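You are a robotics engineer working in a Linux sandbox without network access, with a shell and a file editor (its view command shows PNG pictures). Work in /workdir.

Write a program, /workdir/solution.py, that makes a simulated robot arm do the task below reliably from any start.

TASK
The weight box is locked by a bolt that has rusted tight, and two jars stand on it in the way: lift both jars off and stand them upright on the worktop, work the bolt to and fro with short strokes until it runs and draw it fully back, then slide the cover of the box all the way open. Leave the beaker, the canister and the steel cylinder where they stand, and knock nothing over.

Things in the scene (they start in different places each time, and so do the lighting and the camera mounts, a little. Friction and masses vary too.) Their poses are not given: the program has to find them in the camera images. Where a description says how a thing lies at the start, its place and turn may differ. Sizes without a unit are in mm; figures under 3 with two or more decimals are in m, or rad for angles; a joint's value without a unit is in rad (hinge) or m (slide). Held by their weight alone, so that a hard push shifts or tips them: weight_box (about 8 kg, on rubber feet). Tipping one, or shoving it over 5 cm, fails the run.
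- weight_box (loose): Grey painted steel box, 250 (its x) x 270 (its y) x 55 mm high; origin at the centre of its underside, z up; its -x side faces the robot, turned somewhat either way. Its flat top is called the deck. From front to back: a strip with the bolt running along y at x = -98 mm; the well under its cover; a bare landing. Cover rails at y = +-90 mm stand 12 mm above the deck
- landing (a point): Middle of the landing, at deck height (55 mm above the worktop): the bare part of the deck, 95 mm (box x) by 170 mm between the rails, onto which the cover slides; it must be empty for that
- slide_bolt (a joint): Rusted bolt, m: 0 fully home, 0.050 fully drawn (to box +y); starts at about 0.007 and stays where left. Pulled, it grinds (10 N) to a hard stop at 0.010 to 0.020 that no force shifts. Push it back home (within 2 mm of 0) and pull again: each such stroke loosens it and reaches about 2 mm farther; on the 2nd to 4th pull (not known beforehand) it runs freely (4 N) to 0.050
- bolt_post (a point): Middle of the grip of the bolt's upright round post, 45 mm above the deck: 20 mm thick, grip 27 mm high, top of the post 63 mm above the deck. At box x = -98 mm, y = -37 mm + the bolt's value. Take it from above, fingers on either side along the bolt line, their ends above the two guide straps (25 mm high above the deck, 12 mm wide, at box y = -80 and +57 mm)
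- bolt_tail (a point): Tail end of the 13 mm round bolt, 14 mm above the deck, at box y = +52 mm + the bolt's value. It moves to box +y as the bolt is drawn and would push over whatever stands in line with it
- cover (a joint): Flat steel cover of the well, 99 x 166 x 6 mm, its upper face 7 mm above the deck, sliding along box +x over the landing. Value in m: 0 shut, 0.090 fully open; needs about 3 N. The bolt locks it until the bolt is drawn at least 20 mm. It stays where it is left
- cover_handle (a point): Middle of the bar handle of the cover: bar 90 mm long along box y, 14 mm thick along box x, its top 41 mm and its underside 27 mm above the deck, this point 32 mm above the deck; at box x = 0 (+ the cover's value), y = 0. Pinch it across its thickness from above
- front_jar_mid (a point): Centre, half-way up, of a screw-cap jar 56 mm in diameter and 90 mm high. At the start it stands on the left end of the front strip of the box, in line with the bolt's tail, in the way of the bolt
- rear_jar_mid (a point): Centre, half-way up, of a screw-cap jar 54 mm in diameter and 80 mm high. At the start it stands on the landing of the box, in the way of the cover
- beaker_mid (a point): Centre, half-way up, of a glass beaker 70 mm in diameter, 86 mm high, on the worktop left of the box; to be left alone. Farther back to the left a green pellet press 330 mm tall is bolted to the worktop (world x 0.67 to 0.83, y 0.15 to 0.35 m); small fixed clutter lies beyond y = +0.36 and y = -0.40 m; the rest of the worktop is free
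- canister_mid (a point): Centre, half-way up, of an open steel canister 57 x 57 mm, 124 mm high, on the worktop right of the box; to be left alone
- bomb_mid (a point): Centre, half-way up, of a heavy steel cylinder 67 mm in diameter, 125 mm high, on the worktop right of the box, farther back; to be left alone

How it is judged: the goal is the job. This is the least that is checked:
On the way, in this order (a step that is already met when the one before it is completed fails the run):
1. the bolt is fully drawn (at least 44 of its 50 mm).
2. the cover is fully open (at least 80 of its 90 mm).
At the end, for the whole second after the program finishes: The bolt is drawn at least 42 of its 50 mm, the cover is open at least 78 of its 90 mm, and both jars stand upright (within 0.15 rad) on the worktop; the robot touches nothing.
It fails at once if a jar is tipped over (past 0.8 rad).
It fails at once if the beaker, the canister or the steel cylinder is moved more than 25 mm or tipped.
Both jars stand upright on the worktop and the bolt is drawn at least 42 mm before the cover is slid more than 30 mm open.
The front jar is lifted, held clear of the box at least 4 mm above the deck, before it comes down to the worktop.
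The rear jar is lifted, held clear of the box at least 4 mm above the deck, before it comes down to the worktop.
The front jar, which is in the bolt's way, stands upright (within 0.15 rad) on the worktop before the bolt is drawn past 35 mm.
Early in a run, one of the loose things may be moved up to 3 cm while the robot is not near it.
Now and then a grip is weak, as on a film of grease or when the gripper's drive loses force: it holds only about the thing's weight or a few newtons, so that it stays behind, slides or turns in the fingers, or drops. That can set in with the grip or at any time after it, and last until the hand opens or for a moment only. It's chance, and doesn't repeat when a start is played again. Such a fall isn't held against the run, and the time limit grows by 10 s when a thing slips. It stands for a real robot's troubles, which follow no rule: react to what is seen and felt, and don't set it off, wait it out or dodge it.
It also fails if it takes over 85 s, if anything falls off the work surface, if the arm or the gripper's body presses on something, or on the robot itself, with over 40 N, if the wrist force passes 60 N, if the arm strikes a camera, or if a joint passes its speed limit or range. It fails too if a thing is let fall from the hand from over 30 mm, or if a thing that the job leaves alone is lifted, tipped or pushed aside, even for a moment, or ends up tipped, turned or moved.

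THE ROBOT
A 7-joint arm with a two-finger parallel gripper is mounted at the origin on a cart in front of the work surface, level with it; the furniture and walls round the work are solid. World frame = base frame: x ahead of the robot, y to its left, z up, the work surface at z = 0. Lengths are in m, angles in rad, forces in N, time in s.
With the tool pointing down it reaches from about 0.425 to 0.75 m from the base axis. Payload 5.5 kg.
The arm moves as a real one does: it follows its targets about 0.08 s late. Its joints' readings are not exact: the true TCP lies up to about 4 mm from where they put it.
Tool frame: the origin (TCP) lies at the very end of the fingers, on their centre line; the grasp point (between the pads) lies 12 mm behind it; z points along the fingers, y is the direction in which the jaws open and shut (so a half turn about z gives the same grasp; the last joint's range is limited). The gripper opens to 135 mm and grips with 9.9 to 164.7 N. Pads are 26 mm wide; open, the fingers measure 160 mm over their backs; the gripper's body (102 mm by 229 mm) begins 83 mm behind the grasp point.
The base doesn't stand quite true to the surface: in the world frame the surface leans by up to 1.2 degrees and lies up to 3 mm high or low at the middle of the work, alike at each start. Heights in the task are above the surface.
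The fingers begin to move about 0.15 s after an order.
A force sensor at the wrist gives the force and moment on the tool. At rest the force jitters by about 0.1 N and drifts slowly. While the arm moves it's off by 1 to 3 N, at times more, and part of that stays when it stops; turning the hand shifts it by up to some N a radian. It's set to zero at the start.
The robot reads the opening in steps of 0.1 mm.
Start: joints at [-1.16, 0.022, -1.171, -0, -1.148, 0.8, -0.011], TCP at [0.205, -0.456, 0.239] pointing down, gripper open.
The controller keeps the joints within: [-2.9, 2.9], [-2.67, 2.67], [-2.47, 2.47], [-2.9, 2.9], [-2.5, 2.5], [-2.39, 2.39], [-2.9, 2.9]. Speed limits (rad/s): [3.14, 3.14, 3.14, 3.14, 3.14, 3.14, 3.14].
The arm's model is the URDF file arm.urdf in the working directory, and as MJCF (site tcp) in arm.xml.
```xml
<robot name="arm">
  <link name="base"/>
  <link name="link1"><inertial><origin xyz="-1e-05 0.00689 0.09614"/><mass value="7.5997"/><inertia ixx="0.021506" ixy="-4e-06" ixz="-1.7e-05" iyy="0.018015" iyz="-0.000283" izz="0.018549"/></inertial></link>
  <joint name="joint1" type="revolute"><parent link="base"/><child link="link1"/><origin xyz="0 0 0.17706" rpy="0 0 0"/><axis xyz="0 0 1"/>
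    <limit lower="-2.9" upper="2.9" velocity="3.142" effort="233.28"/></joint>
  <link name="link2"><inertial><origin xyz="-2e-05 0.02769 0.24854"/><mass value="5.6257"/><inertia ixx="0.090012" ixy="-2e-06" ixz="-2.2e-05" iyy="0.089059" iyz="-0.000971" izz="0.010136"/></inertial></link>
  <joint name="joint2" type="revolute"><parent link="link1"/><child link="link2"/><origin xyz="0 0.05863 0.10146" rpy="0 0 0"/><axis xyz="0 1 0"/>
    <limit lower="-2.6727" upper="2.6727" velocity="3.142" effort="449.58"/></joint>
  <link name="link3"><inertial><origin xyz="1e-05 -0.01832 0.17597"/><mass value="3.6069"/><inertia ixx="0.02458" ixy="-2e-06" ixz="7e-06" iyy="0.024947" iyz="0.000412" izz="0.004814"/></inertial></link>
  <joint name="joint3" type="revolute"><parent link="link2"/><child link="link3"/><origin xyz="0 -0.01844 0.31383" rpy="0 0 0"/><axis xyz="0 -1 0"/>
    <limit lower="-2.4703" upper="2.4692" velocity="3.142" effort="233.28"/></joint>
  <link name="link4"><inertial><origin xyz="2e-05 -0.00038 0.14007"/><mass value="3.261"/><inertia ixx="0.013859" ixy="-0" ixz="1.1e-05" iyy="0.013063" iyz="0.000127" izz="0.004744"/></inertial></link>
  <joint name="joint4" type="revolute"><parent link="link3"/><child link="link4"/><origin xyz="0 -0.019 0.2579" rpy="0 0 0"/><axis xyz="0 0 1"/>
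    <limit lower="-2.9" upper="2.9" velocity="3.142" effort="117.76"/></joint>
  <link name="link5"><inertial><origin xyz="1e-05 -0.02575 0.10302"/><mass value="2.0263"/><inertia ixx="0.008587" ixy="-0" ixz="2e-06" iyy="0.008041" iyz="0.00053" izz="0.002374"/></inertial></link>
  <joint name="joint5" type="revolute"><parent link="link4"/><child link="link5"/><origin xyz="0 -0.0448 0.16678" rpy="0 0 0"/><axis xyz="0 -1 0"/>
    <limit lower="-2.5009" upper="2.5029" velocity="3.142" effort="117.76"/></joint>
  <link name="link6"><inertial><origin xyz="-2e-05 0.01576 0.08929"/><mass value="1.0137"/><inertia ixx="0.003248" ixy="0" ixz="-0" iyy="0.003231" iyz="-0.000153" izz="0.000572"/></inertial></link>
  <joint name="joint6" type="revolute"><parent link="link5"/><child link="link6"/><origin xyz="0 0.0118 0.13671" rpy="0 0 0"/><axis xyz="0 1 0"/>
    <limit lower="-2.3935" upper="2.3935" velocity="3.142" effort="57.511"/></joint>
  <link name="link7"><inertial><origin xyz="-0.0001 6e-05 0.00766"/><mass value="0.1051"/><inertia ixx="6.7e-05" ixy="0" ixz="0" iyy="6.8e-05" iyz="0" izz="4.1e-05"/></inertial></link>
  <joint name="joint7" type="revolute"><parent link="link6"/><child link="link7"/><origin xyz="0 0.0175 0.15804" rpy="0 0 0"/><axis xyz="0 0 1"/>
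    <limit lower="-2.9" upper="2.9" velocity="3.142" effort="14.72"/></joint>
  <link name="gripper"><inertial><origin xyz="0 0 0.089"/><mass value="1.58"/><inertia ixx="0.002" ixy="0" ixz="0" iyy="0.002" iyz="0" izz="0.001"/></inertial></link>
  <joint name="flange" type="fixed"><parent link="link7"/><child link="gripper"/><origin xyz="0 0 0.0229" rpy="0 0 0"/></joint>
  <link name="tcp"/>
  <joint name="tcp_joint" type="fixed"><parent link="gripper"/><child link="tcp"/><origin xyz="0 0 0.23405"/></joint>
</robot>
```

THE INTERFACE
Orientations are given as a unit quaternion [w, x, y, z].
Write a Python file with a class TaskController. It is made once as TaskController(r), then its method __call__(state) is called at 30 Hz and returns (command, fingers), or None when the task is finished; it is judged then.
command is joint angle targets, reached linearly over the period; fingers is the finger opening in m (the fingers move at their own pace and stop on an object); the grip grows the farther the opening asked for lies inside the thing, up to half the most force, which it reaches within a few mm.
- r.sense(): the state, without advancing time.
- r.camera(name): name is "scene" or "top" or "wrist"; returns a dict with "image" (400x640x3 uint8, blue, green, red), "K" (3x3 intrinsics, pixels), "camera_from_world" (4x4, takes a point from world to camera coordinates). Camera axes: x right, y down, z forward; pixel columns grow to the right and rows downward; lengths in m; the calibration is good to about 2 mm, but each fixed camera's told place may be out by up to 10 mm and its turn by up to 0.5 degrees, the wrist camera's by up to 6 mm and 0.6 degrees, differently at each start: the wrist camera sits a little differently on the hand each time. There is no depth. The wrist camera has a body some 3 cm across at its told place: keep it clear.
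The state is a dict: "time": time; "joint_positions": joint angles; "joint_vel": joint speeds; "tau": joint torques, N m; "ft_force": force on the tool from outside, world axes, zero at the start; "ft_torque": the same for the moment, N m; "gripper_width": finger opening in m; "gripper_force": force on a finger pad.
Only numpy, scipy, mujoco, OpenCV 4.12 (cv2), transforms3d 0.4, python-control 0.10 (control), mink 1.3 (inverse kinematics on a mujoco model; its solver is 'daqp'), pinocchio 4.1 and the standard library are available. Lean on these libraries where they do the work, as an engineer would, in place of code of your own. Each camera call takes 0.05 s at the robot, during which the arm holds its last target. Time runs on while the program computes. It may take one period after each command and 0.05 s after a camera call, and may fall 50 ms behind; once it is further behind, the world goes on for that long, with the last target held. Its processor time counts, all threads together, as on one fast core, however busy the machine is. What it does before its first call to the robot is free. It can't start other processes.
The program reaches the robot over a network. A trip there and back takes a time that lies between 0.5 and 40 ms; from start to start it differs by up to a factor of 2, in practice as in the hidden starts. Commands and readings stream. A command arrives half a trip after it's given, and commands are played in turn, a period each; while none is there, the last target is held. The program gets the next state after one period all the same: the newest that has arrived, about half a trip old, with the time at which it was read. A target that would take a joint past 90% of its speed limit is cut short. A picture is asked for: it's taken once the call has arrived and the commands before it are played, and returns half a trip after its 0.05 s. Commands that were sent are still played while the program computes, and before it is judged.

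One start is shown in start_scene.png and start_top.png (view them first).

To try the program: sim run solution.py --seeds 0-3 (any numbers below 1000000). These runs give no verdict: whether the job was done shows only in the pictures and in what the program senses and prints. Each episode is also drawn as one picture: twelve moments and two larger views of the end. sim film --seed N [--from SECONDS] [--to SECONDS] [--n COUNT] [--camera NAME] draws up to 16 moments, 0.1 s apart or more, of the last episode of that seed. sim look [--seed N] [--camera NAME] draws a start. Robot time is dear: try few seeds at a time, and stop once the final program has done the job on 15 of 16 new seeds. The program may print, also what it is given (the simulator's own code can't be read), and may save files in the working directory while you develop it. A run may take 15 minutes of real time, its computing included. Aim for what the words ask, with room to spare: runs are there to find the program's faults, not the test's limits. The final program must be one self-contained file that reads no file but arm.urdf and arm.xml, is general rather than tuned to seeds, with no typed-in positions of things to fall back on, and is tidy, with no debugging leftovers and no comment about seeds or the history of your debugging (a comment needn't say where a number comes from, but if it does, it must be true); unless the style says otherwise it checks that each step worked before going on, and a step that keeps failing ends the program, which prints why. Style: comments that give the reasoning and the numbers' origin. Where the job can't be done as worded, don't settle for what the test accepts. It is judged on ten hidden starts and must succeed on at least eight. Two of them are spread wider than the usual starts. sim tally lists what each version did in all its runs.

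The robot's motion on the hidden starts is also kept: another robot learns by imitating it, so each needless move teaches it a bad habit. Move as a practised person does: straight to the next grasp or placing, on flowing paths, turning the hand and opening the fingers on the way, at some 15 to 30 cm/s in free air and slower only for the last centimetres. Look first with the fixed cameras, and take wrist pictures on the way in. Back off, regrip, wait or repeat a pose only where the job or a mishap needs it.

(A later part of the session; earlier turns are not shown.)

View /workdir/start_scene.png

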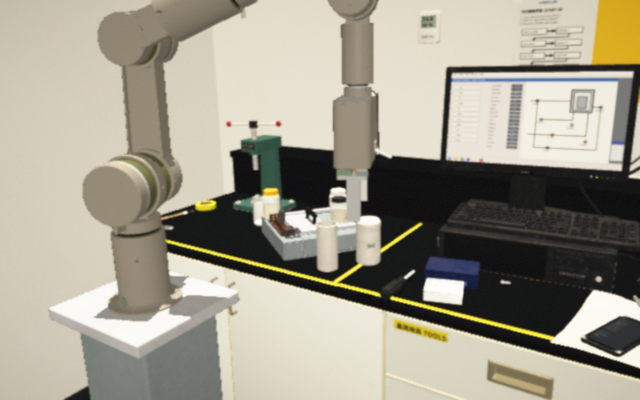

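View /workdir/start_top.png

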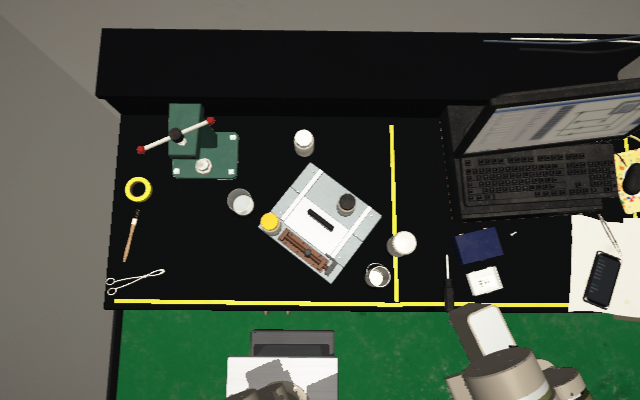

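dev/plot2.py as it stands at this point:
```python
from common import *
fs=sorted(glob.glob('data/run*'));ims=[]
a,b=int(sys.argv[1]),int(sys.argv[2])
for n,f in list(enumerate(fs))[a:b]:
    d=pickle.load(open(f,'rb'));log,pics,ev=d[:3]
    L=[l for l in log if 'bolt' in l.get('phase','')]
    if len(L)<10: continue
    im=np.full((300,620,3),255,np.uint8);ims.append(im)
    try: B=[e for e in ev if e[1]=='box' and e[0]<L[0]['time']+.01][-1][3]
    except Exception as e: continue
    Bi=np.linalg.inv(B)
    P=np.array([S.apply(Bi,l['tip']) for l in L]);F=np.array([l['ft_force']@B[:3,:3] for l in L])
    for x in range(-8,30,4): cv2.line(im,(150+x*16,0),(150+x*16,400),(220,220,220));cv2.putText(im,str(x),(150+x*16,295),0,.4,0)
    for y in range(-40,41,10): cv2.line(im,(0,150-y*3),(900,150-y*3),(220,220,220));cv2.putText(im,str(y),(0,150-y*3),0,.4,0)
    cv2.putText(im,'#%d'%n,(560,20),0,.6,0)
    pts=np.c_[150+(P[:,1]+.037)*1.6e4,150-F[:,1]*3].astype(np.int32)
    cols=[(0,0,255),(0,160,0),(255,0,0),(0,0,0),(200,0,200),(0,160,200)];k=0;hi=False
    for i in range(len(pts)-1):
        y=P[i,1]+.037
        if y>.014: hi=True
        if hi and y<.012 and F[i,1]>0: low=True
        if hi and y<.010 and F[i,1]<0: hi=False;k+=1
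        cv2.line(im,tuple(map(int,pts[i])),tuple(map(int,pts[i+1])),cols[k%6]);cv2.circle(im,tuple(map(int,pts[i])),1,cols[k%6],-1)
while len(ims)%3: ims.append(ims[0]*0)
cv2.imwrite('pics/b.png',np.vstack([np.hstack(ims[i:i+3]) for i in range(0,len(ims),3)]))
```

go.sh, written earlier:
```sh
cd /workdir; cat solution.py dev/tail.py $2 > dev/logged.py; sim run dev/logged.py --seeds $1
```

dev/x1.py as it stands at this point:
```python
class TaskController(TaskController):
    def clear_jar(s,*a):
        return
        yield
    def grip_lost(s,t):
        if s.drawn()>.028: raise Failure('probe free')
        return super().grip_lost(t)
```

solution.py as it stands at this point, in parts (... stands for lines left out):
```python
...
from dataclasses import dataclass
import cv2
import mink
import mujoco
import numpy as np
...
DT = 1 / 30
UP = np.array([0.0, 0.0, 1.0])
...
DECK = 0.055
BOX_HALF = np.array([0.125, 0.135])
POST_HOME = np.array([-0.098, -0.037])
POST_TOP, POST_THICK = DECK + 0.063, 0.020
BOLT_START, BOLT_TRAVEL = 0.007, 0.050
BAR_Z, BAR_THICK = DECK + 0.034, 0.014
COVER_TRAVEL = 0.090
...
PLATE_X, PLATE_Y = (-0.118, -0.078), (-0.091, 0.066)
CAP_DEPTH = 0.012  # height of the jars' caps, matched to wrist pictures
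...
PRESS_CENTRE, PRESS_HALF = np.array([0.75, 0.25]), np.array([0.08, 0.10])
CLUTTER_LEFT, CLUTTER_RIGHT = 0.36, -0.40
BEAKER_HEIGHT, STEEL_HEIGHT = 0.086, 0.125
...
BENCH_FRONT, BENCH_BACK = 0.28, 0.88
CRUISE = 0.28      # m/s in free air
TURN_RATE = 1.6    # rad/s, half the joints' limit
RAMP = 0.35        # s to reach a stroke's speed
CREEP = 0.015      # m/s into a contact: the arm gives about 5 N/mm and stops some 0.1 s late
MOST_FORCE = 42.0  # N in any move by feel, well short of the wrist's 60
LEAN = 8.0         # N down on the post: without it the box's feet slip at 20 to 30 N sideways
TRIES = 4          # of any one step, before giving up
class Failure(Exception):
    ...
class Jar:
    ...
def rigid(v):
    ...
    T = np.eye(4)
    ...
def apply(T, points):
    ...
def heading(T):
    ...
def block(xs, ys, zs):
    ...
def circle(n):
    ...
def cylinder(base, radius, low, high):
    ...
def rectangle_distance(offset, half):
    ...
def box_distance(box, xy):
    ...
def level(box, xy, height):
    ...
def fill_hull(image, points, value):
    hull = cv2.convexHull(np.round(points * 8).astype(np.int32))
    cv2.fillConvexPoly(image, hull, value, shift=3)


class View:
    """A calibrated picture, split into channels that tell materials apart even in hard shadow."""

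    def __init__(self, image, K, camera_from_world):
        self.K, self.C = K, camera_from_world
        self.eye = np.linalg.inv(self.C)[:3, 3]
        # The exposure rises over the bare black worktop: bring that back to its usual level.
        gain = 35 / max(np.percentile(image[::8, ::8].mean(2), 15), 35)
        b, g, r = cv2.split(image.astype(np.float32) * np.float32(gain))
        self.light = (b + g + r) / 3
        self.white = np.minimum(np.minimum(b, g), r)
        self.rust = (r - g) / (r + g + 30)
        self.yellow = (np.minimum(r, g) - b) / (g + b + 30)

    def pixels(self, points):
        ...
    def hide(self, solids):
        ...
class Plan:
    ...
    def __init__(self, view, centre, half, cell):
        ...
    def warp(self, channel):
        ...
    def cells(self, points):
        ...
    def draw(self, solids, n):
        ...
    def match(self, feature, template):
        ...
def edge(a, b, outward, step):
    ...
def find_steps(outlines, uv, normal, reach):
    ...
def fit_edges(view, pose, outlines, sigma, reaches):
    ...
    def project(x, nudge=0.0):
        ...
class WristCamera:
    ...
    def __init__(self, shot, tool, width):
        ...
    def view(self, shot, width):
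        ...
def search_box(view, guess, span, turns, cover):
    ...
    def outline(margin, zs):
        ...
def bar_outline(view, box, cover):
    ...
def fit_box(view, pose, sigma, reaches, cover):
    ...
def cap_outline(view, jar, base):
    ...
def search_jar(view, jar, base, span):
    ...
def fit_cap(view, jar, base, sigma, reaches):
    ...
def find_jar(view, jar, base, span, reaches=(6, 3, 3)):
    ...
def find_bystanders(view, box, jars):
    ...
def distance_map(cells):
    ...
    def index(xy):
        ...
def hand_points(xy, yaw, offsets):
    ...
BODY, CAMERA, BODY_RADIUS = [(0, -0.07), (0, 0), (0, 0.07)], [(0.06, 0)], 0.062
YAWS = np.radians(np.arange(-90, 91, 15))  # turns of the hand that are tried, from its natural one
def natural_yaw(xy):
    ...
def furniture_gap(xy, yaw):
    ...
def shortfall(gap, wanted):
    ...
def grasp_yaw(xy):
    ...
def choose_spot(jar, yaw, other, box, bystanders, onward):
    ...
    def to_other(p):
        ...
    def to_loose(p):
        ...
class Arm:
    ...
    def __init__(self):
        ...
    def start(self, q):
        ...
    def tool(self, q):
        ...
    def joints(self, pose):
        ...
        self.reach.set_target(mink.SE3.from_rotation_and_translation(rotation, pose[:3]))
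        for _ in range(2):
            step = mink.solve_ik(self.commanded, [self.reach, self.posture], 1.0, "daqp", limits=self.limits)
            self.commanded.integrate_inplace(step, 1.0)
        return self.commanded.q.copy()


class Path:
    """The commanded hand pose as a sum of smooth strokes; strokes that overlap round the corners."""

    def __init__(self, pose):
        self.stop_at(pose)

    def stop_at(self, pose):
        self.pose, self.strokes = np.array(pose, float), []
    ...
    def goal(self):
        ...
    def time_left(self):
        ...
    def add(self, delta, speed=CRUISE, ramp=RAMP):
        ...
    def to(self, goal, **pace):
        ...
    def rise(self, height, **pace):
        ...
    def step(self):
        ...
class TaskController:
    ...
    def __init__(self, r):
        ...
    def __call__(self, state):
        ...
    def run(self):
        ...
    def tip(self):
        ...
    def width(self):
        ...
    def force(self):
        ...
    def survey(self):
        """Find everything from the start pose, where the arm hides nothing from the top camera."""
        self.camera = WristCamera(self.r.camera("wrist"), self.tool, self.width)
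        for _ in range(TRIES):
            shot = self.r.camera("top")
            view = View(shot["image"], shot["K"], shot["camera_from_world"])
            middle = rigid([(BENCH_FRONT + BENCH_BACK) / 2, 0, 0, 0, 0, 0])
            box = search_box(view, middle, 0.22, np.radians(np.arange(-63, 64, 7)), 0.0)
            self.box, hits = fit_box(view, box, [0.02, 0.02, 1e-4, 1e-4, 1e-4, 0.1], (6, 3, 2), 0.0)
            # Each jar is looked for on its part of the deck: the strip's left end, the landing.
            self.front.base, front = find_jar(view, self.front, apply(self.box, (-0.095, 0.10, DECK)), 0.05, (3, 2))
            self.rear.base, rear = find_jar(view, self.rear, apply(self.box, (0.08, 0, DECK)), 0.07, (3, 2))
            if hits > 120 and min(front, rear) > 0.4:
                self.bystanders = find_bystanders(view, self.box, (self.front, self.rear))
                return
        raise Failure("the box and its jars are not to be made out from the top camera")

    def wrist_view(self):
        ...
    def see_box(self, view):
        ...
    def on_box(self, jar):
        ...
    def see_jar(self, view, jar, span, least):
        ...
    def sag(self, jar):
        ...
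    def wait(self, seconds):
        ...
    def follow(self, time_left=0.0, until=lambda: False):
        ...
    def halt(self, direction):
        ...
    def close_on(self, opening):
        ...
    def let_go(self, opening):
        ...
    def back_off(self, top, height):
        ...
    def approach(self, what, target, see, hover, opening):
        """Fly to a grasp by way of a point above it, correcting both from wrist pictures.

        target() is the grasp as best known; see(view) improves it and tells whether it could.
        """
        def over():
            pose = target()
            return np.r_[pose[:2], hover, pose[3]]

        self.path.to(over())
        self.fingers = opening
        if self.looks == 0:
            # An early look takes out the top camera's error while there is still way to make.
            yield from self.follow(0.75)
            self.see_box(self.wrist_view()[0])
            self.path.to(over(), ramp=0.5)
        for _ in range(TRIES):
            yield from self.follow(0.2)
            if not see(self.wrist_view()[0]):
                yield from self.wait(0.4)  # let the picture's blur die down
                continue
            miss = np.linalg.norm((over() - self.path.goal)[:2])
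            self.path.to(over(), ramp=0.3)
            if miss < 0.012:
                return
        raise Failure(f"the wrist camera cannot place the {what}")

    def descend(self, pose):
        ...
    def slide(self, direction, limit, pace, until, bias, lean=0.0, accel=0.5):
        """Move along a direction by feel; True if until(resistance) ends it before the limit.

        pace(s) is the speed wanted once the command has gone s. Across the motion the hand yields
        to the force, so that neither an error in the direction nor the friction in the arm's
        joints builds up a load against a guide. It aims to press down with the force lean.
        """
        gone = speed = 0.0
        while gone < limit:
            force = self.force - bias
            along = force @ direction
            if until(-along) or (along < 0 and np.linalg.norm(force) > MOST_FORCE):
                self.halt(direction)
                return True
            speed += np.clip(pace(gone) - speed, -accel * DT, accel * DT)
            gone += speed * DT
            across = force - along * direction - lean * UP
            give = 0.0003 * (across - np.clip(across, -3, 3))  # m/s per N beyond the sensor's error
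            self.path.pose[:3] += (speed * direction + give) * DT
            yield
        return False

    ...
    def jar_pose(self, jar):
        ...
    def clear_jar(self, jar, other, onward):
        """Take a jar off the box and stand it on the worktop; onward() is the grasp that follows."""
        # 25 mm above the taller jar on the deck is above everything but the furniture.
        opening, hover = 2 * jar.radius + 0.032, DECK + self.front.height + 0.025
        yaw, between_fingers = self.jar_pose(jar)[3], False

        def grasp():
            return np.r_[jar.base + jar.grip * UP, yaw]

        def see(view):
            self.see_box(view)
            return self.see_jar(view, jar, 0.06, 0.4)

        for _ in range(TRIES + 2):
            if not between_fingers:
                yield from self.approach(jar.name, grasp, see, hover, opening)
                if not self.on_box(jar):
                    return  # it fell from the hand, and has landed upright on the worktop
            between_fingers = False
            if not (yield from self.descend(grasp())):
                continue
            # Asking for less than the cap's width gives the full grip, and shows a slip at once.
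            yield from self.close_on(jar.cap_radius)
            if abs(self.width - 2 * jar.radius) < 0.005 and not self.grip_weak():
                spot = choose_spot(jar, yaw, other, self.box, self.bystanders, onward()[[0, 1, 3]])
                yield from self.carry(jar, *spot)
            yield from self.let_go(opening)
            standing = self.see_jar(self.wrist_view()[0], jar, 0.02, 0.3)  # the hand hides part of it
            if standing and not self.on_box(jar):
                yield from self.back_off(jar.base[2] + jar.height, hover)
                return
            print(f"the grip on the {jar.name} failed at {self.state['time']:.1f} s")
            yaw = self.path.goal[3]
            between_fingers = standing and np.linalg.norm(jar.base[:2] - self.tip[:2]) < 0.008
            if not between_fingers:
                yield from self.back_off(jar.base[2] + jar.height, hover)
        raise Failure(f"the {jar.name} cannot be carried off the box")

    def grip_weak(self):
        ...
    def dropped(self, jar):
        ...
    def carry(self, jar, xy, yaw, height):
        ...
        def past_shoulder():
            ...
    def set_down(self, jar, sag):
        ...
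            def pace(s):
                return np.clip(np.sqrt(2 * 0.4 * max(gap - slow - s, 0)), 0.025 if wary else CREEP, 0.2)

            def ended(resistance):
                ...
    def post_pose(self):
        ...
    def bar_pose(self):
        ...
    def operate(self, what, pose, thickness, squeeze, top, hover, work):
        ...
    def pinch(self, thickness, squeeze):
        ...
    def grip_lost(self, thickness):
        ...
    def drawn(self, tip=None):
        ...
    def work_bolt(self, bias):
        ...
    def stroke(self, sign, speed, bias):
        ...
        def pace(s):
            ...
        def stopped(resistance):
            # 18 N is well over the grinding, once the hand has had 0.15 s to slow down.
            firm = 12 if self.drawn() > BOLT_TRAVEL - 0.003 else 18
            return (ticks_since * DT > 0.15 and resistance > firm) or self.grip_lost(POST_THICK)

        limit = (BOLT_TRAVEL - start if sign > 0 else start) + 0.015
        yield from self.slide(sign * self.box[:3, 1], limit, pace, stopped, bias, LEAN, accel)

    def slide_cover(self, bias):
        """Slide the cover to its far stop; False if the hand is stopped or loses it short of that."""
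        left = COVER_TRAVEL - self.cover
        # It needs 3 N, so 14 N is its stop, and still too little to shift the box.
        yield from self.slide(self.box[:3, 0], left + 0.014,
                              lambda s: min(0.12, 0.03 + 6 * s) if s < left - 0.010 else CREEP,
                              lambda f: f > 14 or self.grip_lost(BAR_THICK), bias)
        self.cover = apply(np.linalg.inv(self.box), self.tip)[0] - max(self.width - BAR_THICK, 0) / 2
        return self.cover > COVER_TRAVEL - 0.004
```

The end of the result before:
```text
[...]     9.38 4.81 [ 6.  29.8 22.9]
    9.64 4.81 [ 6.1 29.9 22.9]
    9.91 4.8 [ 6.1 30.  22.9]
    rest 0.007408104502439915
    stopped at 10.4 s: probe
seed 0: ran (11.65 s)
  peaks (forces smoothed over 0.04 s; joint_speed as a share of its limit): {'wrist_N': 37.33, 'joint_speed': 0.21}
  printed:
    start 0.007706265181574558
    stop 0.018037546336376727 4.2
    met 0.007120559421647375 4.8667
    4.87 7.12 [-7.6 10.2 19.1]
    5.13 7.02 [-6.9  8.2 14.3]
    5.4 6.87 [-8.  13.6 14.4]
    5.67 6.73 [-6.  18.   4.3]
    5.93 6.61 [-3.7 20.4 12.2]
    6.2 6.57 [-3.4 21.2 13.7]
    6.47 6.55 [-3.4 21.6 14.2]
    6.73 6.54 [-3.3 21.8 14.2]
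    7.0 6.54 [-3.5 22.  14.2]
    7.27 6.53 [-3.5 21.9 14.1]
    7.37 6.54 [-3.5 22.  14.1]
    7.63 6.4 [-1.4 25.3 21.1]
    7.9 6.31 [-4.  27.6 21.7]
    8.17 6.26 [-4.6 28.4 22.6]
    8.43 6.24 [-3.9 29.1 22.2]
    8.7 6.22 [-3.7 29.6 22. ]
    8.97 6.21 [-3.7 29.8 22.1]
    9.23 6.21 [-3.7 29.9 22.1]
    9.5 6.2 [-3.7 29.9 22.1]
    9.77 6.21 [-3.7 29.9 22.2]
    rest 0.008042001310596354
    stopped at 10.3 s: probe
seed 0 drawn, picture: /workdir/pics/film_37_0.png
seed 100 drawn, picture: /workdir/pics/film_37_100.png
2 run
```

```bash
cd /workdir && cat > dev/x2.py <<'E'
class TaskController(TaskController):
    def clear_jar(s,*a):
        return
        yield
    def swing(s,y,to,v,bias,acc=2.5):
        start=s.drawn(); sg=np.sign(to-start); D=abs(to-start); g=sp=0; pk=0; vs=[]
        while g<D-1e-4:
            sp=min(sp+acc*DT,v,(D-g)/DT); g+=sp*DT
            f=s.force-bias
            s.path.pose[:3]+=(sg*y*sp+UP*np.clip(.0005*(f[2]-LEAN),-.01,.01))*DT
            yield
            vs.append((round(s.drawn()*1e3,1),round((s.force-bias)@y)))
        for i in range(5):
            yield
            vs.append((round(s.drawn()*1e3,1),round((s.force-bias)@y)))
        s.halt(y); yield from s.wait(.2)
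        vw,t=s.wrist_view(); s.see_box(vw)
        print(v,to,'rest %.1f'%(s.drawn(t[:3,3])*1e3),[(float(a),b) for a,b in vs[3:]])
    def work_bolt(s,bias):
        s.see_box(s.wrist_view()[0]); y=s.box[:3,1]; yield
        yield from s.slide(y,.02,lambda g:.02,lambda f:f>19,bias,LEAN)
        yield from s.wait(.3)
        for v,e in ((.12,.006),(.18,.006),(.25,.007)):
            yield from s.swing(y,.007-e,v,bias)
            if s.drawn()<.0035: break
            yield from s.swing(y,.0175+e,v,bias)
        yield from s.swing(y,-.002,.1,bias)
        raise Failure('probe')
E
bash dev/go.sh 100,0 dev/x2.py
```

```text
seed 100: ran (9.82 s)
  peaks (forces smoothed over 0.04 s; joint_speed as a share of its limit): {'wrist_N': 26.52, 'joint_speed': 0.22}
  printed:
    0.12 0.001 rest 6.0 [(17.0, 7), (14.4, 7), (11.0, 5), (7.8, 2), (5.8, 6), (5.4, 15), (5.5, 11)]
    0.12 0.0235 rest 18.7 [(8.6, -7), (11.7, -5), (15.4, -4), (18.5, -19), (19.2, -30), (19.1, -25), (19.2, -26)]
    0.18 0.001 rest 5.8 [(16.5, 8), (13.0, 6), (9.0, 2), (6.3, 2), (5.4, 14), (5.4, 11)]
    0.18 0.0235 rest 18.7 [(8.9, -8), (13.3, -5), (17.6, -1), (19.1, -34), (19.3, -26), (19.3, -26)]
    0.25 0.0 rest 5.8 [(16.4, 9), (12.3, 6), (8.0, 2), (5.5, 11), (5.1, 17), (5.2, 12)]
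    0.25 0.0245 rest 18.7 [(9.2, -10), (14.2, -3), (18.6, -20), (19.6, -26), (19.9, -26), (19.9, -26)]
    0.1 -0.002 rest 5.8 [(17.2, 6), (15.3, 6), (12.6, 6), (9.5, 5), (6.3, 3), (4.7, 26), (4.8, 18), (4.8, 18), (4.6, 13)]
    stopped at 8.4 s: probe
seed 0: ran (10.02 s)
  peaks (forces smoothed over 0.04 s; joint_speed as a share of its limit): {'wrist_N': 38.54, 'joint_speed': 0.21}
  printed:
    0.12 0.001 rest 7.7 [(15.3, 7), (12.4, 6), (8.9, 3), (6.5, 28), (6.3, 24), (6.5, 19), (6.4, 22)]
    0.12 0.0235 rest 18.0 [(10.7, -7), (13.8, -6), (17.3, -4), (18.5, -33), (18.2, -21), (18.2, -23), (18.2, -25)]
    0.18 0.001 rest 7.6 [(15.0, 8), (11.1, 4), (7.3, 5), (6.4, 29), (6.6, 19), (6.6, 22)]
    0.18 0.0235 rest 17.8 [(10.4, -8), (14.1, -5), (17.6, -3), (18.5, -23), (18.5, -17), (18.5, -18)]
    0.25 0.0 rest 7.1 [(14.0, 9), (9.5, 3), (6.1, 36), (4.8, 15), (4.3, 22), (4.1, 22)]
    0.25 0.0245 rest 17.7 [(10.5, -10), (15.2, -4), (18.6, -36), (19.2, -21), (19.2, -22), (19.3, -23)]
    0.1 -0.002 rest 5.8 [(15.7, 6), (13.4, 6), (10.4, 6), (7.3, 8), (6.2, 40), (6.3, 24), (5.7, 19), (5.1, 14), (4.6, 9)]
    stopped at 8.6 s: probe
seed 0 drawn, picture: /workdir/pics/film_39_0.png
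seed 100 drawn, picture: /workdir/pics/film_39_100.png
2 run
```

```bash
cd /workdir && python - <<'E'
s=open('dev/x2.py').read()
i=s.index("        for v,e in"); 
s=s[:i]+'''        for k in range(6):
            yield from s.swing(y,-.004,.2,bias)
            if s.drawn()<.003: break
            yield from s.swing(y,.026,.2,bias)
        raise Failure('probe')
'''
s=s.replace("vs[3:]","vs[4:]")
open('dev/x2.py','w').write(s)
E
bash dev/go.sh 100,0,4 dev/x2.py
```

```text
seed 100: ran (7.42 s)
  peaks (forces smoothed over 0.04 s; joint_speed as a share of its limit): {'wrist_N': 32.19, 'joint_speed': 0.22}
  printed:
    0.2 -0.004 rest 7.2 [(12.3, 9), (7.0, 3), (4.5, 40), (4.5, 25), (4.5, 25), (4.5, 27)]
    0.2 0.026 rest 20.0 [(14.6, -6), (18.8, -31), (19.8, -23), (20.0, -23), (20.2, -24)]
    0.2 -0.004 rest 0.5 [(14.4, 8), (8.7, 3), (4.2, 18), (2.0, 15), (0.9, 12), (0.3, 10)]
    stopped at 6.0 s: probe
seed 0: ran (7.61 s)
  peaks (forces smoothed over 0.04 s; joint_speed as a share of its limit): {'wrist_N': 33.96, 'joint_speed': 0.21}
  printed:
    0.2 -0.004 rest 8.0 [(10.3, 7), (5.8, 51), (4.4, 25), (4.0, 33), (4.0, 33), (4.0, 33)]
    0.2 0.026 rest 19.6 [(15.1, -6), (18.5, -42), (18.9, -26), (19.1, -20), (19.9, -11)]
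    0.2 -0.004 rest 1.8 [(13.0, 9), (7.4, 2), (3.7, 23), (1.9, 18), (1.2, 25), (1.2, 22)]
    stopped at 6.2 s: probe
seed 4: ran (7.47 s)
  peaks (forces smoothed over 0.04 s; joint_speed as a share of its limit): {'wrist_N': 46.78, 'joint_speed': 0.2}
  printed:
    0.2 -0.004 rest 7.4 [(9.7, 8), (5.6, 53), (4.8, 32), (4.6, 33), (4.5, 35)]
    0.2 0.026 rest 19.5 [(14.0, -5), (18.1, -24), (18.8, -29), (18.8, -21), (19.2, -12)]
    0.2 -0.004 rest 1.5 [(12.1, 7), (6.5, 3), (3.1, 22), (1.4, 18), (1.0, 27), (1.1, 23)]
    stopped at 6.1 s: probe
seed 0 drawn, picture: /workdir/pics/film_42_0.png
seed 4 drawn, picture: /workdir/pics/film_42_4.png
seed 100 drawn, picture: /workdir/pics/film_42_100.png
3 run
```

```bash
cd /workdir && cp solution.py dev/v14.py && python - <<'E'
s=open('solution.py').read()
def rep(a,b):
    global s
    assert s.count(a)==1,a
    s=s.replace(a,b)
rep('''    def __init__(self, image, K, camera_from_world):
''','''    def __init__(self, image, K, camera_from_world, gain=1.0):
''')
rep('''        gain = 35 / max(''','''        gain *= 35 / max(''')
rep('''        for _ in range(TRIES):
            shot = self.r.camera("top")
            view = View(shot["image"], shot["K"], shot["camera_from_world"])
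''','''        for gain in (1.0, 0.75, 1.35, 0.55):  # the later ones are for glare and for gloom
            shot = self.r.camera("top")
            view = View(shot["image"], shot["K"], shot["camera_from_world"], gain)
''')
rep('''class Path:
''','''def braking(distance):
    """The speed from which the hand comes gently to rest, at 0.4 m/s^2, within a distance."""
    return np.sqrt(2 * 0.4 * max(distance, 0))


class Path:
''')
rep('''        def over():
            pose = target()
            return np.r_[pose[:2], hover, pose[3]]

        self.path.to(over())
''','''        def over():
            pose = target()
            return np.r_[pose[:2], hover, pose[3]]

        self.path.to(over())
''')
rep('''            self.path.to(over(), ramp=0.5)
        for _ in range(TRIES):
''','''            self.path.to(over(), ramp=0.5)
        # Blur shifts a picture by up to 3.5 mm at cruising speed. So the picture for the grasp is
        # taken in the bend of the path, where the flight is nearly over and the descent has begun.
        yield from self.follow(0.25)
        hover -= 0.015
        self.path.to(over())
        for _ in range(TRIES):
''')
rep('''        # 25 mm above the taller jar on the deck is above everything but the furniture.
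        opening, hover = 2 * jar.radius + 0.032, DECK + self.front.height + 0.025''','''        # 35 mm above the taller jar on the deck is above everything but the furniture.
        opening, hover = 2 * jar.radius + 0.032, DECK + self.front.height + 0.035''')
rep('''            speed += np.clip(pace(gone) - speed, -accel * DT, accel * DT)
''','''            speed = min(pace(gone), speed + accel * DT)
''')
rep('''np.clip(np.sqrt(2 * 0.4 * max(gap - slow - s, 0)), 0.025''','''np.clip(braking(gap - slow - s), 0.025''')
rep('''lambda s: min(0.12, 0.03 + 6 * s) if s < left - 0.010 else CREEP,''','''lambda s: np.clip(braking(left - s), CREEP, min(0.12, 0.03 + 6 * s)),''')
i=s.index('    def work_bolt'); j=s.index('    def slide_cover')
s=s[:i]+'''    def see_bolt(self):
        """Refit the box from the hand at rest on the post; the bolt's value, or NaN if not seen."""
        view, tool = self.wrist_view()
        return self.drawn(tool[:3, 3]) if self.see_box(view) else np.nan

    def work_bolt(self, bias):
        """Pull to the stop and push home until the bolt runs right back; False if the grip fails.

        The force record shows grinding over the last 4 to 5 mm of each stroke, both ways. After a
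        pull that ends slowly the bolt catches 6 to 8 mm short of home and holds more than the
        box's feet do. So the strokes are brisk; and if it catches even so, a sharp pull frees it.
        """
        self.see_bolt()
        caught, first_place = False, self.box[:2, 3]
        for n in range(20):  # 7 should do, as it runs on the 4th pull at the latest
            sign = -1 if self.pushing_home else 1
            # Aim 5 or 6 mm beyond home, or beyond the farthest rusty stop at 20 mm.
            aim = -0.005 if self.pushing_home else 0.026 if n else 0.025
            yield from self.stroke(sign, aim, 0.2 if caught and sign > 0 else 0.08, bias)
            # If the fingers were forced apart, the post lies against the one that pushed it.
            self.bolt = self.drawn() - sign * max(self.width - POST_THICK, 0) / 2
            if self.grip_lost(POST_THICK):
                return False
            if self.bolt > BOLT_TRAVEL - 0.003:
                return True
            if self.pushing_home:
                # The box can give way instead of the bolt, so only a picture shows that it is home,
                # once the arm has let up: under load the hand reads 2 mm or more too far on.
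                yield from self.wait(0.13)
                caught = self.see_bolt() > 0.004 or n >= 7
                if caught:
                    print(f"the bolt caught on its way home at {self.state['time']:.1f} s")
                if np.linalg.norm(self.box[:2, 3] - first_place) > 0.025:
                    raise Failure("the box gives way before the bolt does")
            # No rusty stop lies beyond 26 mm (20, and 2 more a stroke): past them, only pull.
            self.pushing_home = not self.pushing_home and self.bolt < 0.032
        raise Failure("the bolt does not come free")

    def stroke(self, sign, aim, speed, bias):
        """Pull the bolt (sign 1) or push it (-1) until it meets a stop.

        The hand runs 10 mm or more behind its target and stops too late to go by force. So the
        target runs to aim, a few mm past the stop, which bounds the force, and creeps on from
        there. A bolt that turns out to be free is taken on to its end.
        """
        start, ticks_since = self.drawn(), 0
        brisk, to_end = sign * (aim - start), BOLT_TRAVEL - start if sign > 0 else start

        def pace(s):
            nonlocal ticks_since
            if s < brisk - 1e-6:
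                return min(speed, (brisk - s) / DT)
            ticks_since += 1
            runs_free = sign > 0 and self.drawn() > 0.024
            return np.clip(braking(to_end + 0.001 - s), CREEP, 0.08) if runs_free else CREEP

        def stopped(resistance):
            # 18 N is well over the grinding, once the hand has had 0.15 s to slow down.
            firm = 12 if self.drawn() > BOLT_TRAVEL - 0.003 else 18
            return (ticks_since * DT > 0.15 and resistance > firm) or self.grip_lost(POST_THICK)

        yield from self.slide(sign * self.box[:3, 1], to_end + 0.015, pace, stopped, bias, LEAN, accel=12 * speed)

'''+s[j:]
open('solution.py','w').write(s)
E
cat > dev/x2.py <<'E'
class TaskController(TaskController):
    first=True
    def clear_jar(s,*a):
        return
        yield
    def stroke(s,sign,aim,speed,bias):
        if s.first:
            s.first=False
            yield from s.slide(s.box[:3,1],.02,lambda g:.02,lambda f:f>19,bias,LEAN)
        else: yield from super().stroke(sign,aim,speed,bias)
    def see_bolt(s):
        o=super().see_bolt(); print('seen %.1f'%(o*1e3)); return o
    def grip_lost(s,t):
        if s.drawn()>.028: raise Failure('probe free')
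        return super().grip_lost(t)
E
bash dev/go.sh 100,0,4,6 dev/x2.py; N=$(ls data/run*|wc -l); python dev/plot2.py $((N-4)) $N; cat dev/replay.py
```

View /workdir/pics/b.png

```text
seed 100: ran (15.05 s)
  peaks (forces smoothed over 0.04 s; joint_speed as a share of its limit): {'wrist_N': 45.63, 'joint_speed': 0.22}
  printed:
    seen 8.2
    seen 6.7
    the bolt caught on its way home at 4.8 s
    seen 1.0
    seen 7.0
    the bolt caught on its way home at 7.1 s
    seen 7.0
    the bolt caught on its way home at 8.0 s
    seen 6.9
    the bolt caught on its way home at 8.9 s
    seen 7.2
    the bolt caught on its way home at 9.9 s
    seen 7.1
    the bolt caught on its way home at 10.8 s
    seen 7.3
    the bolt caught on its way home at 11.8 s
    seen 7.2
    the bolt caught on its way home at 12.7 s
    seen 7.3
    the bolt caught on its way home at 13.7 s
    stopped at 13.7 s: the bolt does not come free
seed 0: ran (10.25 s, 0.05 s of it while the program computed)
  peaks (forces smoothed over 0.04 s; joint_speed as a share of its limit): {'wrist_N': 40.85, 'joint_speed': 0.21}
  printed:
    seen 6.6
    seen 7.7
    the bolt caught on its way home at 4.8 s
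    seen 1.2
    seen 1.1
    seen 1.2
    the bolt caught on its way home at 8.3 s
    stopped at 8.9 s: probe free
seed 4: ran (15.56 s)
  peaks (forces smoothed over 0.04 s; joint_speed as a share of its limit): {'wrist_N': 52.91, 'joint_speed': 0.2}
  printed:
    seen 7.1
    seen 6.8
    the bolt caught on its way home at 4.7 s
    seen 1.0
    seen 1.2
    seen 7.3
    the bolt caught on its way home at 8.2 s
    seen 7.5
    the bolt caught on its way home at 9.2 s
    seen 7.8
    the bolt caught on its way home at 10.3 s
    seen 8.0
    the bolt caught on its way home at 11.3 s
    seen 8.4
    the bolt caught on its way home at 12.3 s
    seen 8.3
    the bolt caught on its way home at 13.2 s
    seen 8.2
    the bolt caught on its way home at 14.2 s
    stopped at 14.2 s: the bolt does not come free
seed 6: ran (9.37 s)
  peaks (forces smoothed over 0.04 s; joint_speed as a share of its limit): {'wrist_N': 38.69, 'joint_speed': 0.23}
  printed:
    seen 7.1
    seen 1.5
    seen 1.4
    seen 1.8
    stopped at 8.1 s: probe free
seed 0 drawn, picture: /workdir/pics/film_46_0.png
seed 4 drawn, picture: /workdir/pics/film_46_4.png
seed 6 drawn, picture: /workdir/pics/film_46_6.png
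seed 100 drawn, picture: /workdir/pics/film_46_100.png
4 run
# replays the vision on all logged pictures; optional gain, gamma
from common import *
g,ga=[float(a) for a in sys.argv[1:3]] if len(sys.argv)>2 else (1,1)
class R:
    def __init__(s,p): s.p=p
    def camera(s,n): return [p for p in s.p if p['name']==n][0]
fj=S.find_jar;fb=S.fit_box;rec=[]
def fj2(*a): o=fj(*a);rec.append('%.2f'%o[1]);return o
def fb2(*a): o=fb(*a);rec.append('B%d'%o[1]);return o
S.find_jar=fj2;S.fit_box=fb2
seen=set()
for f in sorted(glob.glob('data/run*'))[::-1]:
    log,pics,ev,by=pickle.load(open(f,'rb'))
    key=tuple(pics[1]['camera_from_world'].round(3).ravel())
    if key in seen or not any('clear_jar' in p['where'] for p in pics): continue
    seen.add(key)
    for p in pics: p['image']=np.clip(255*(p['image']/255)**ga*g,0,255).astype(np.uint8)
    c=S.TaskController(R(pics));rec.clear();c(pics[0]['st']);o=['top '+' '.join(rec)]
    for p in pics[2:]:
        rec.clear();t=p['st']['time'];E=[e for e in ev if e[0]==t];v,tool=c.camera.view(p,p['st']['gripper_width']);r=''
        for e in E:
            if e[1]=='box':
                ok=c.see_box(v);d=np.abs(c.box-e[3])[:3,3].max()*1e3;r+=('' if ok else '!BOX')+('(%.0f)'%d if d>1 else '')
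            if e[1]=='jar':
                j=c.front if e[3][0]=='f' else c.rear
                if 'approach' not in p['where']: j.base=S.level(c.box,tool[:2,3],0)
                ok=c.see_jar(v,j,*((.06,.4) if 'approach' in p['where'] else (.02,.3)));d=np.abs(j.base*1e3-e[4]).max();r+=('' if ok else '!JAR')+('(j%.0f)'%d if d>1 else '')
            if e[1]=='sag':
                j=c.rear if c.on_box(c.rear) else c.front;c.wrist_view=lambda:(v,tool);r+='s%.0f'%(c.sag(j)*1e3)
        o.append(' '.join(rec)+r)
    print(f[-12:-4],'|'.join(o))
```

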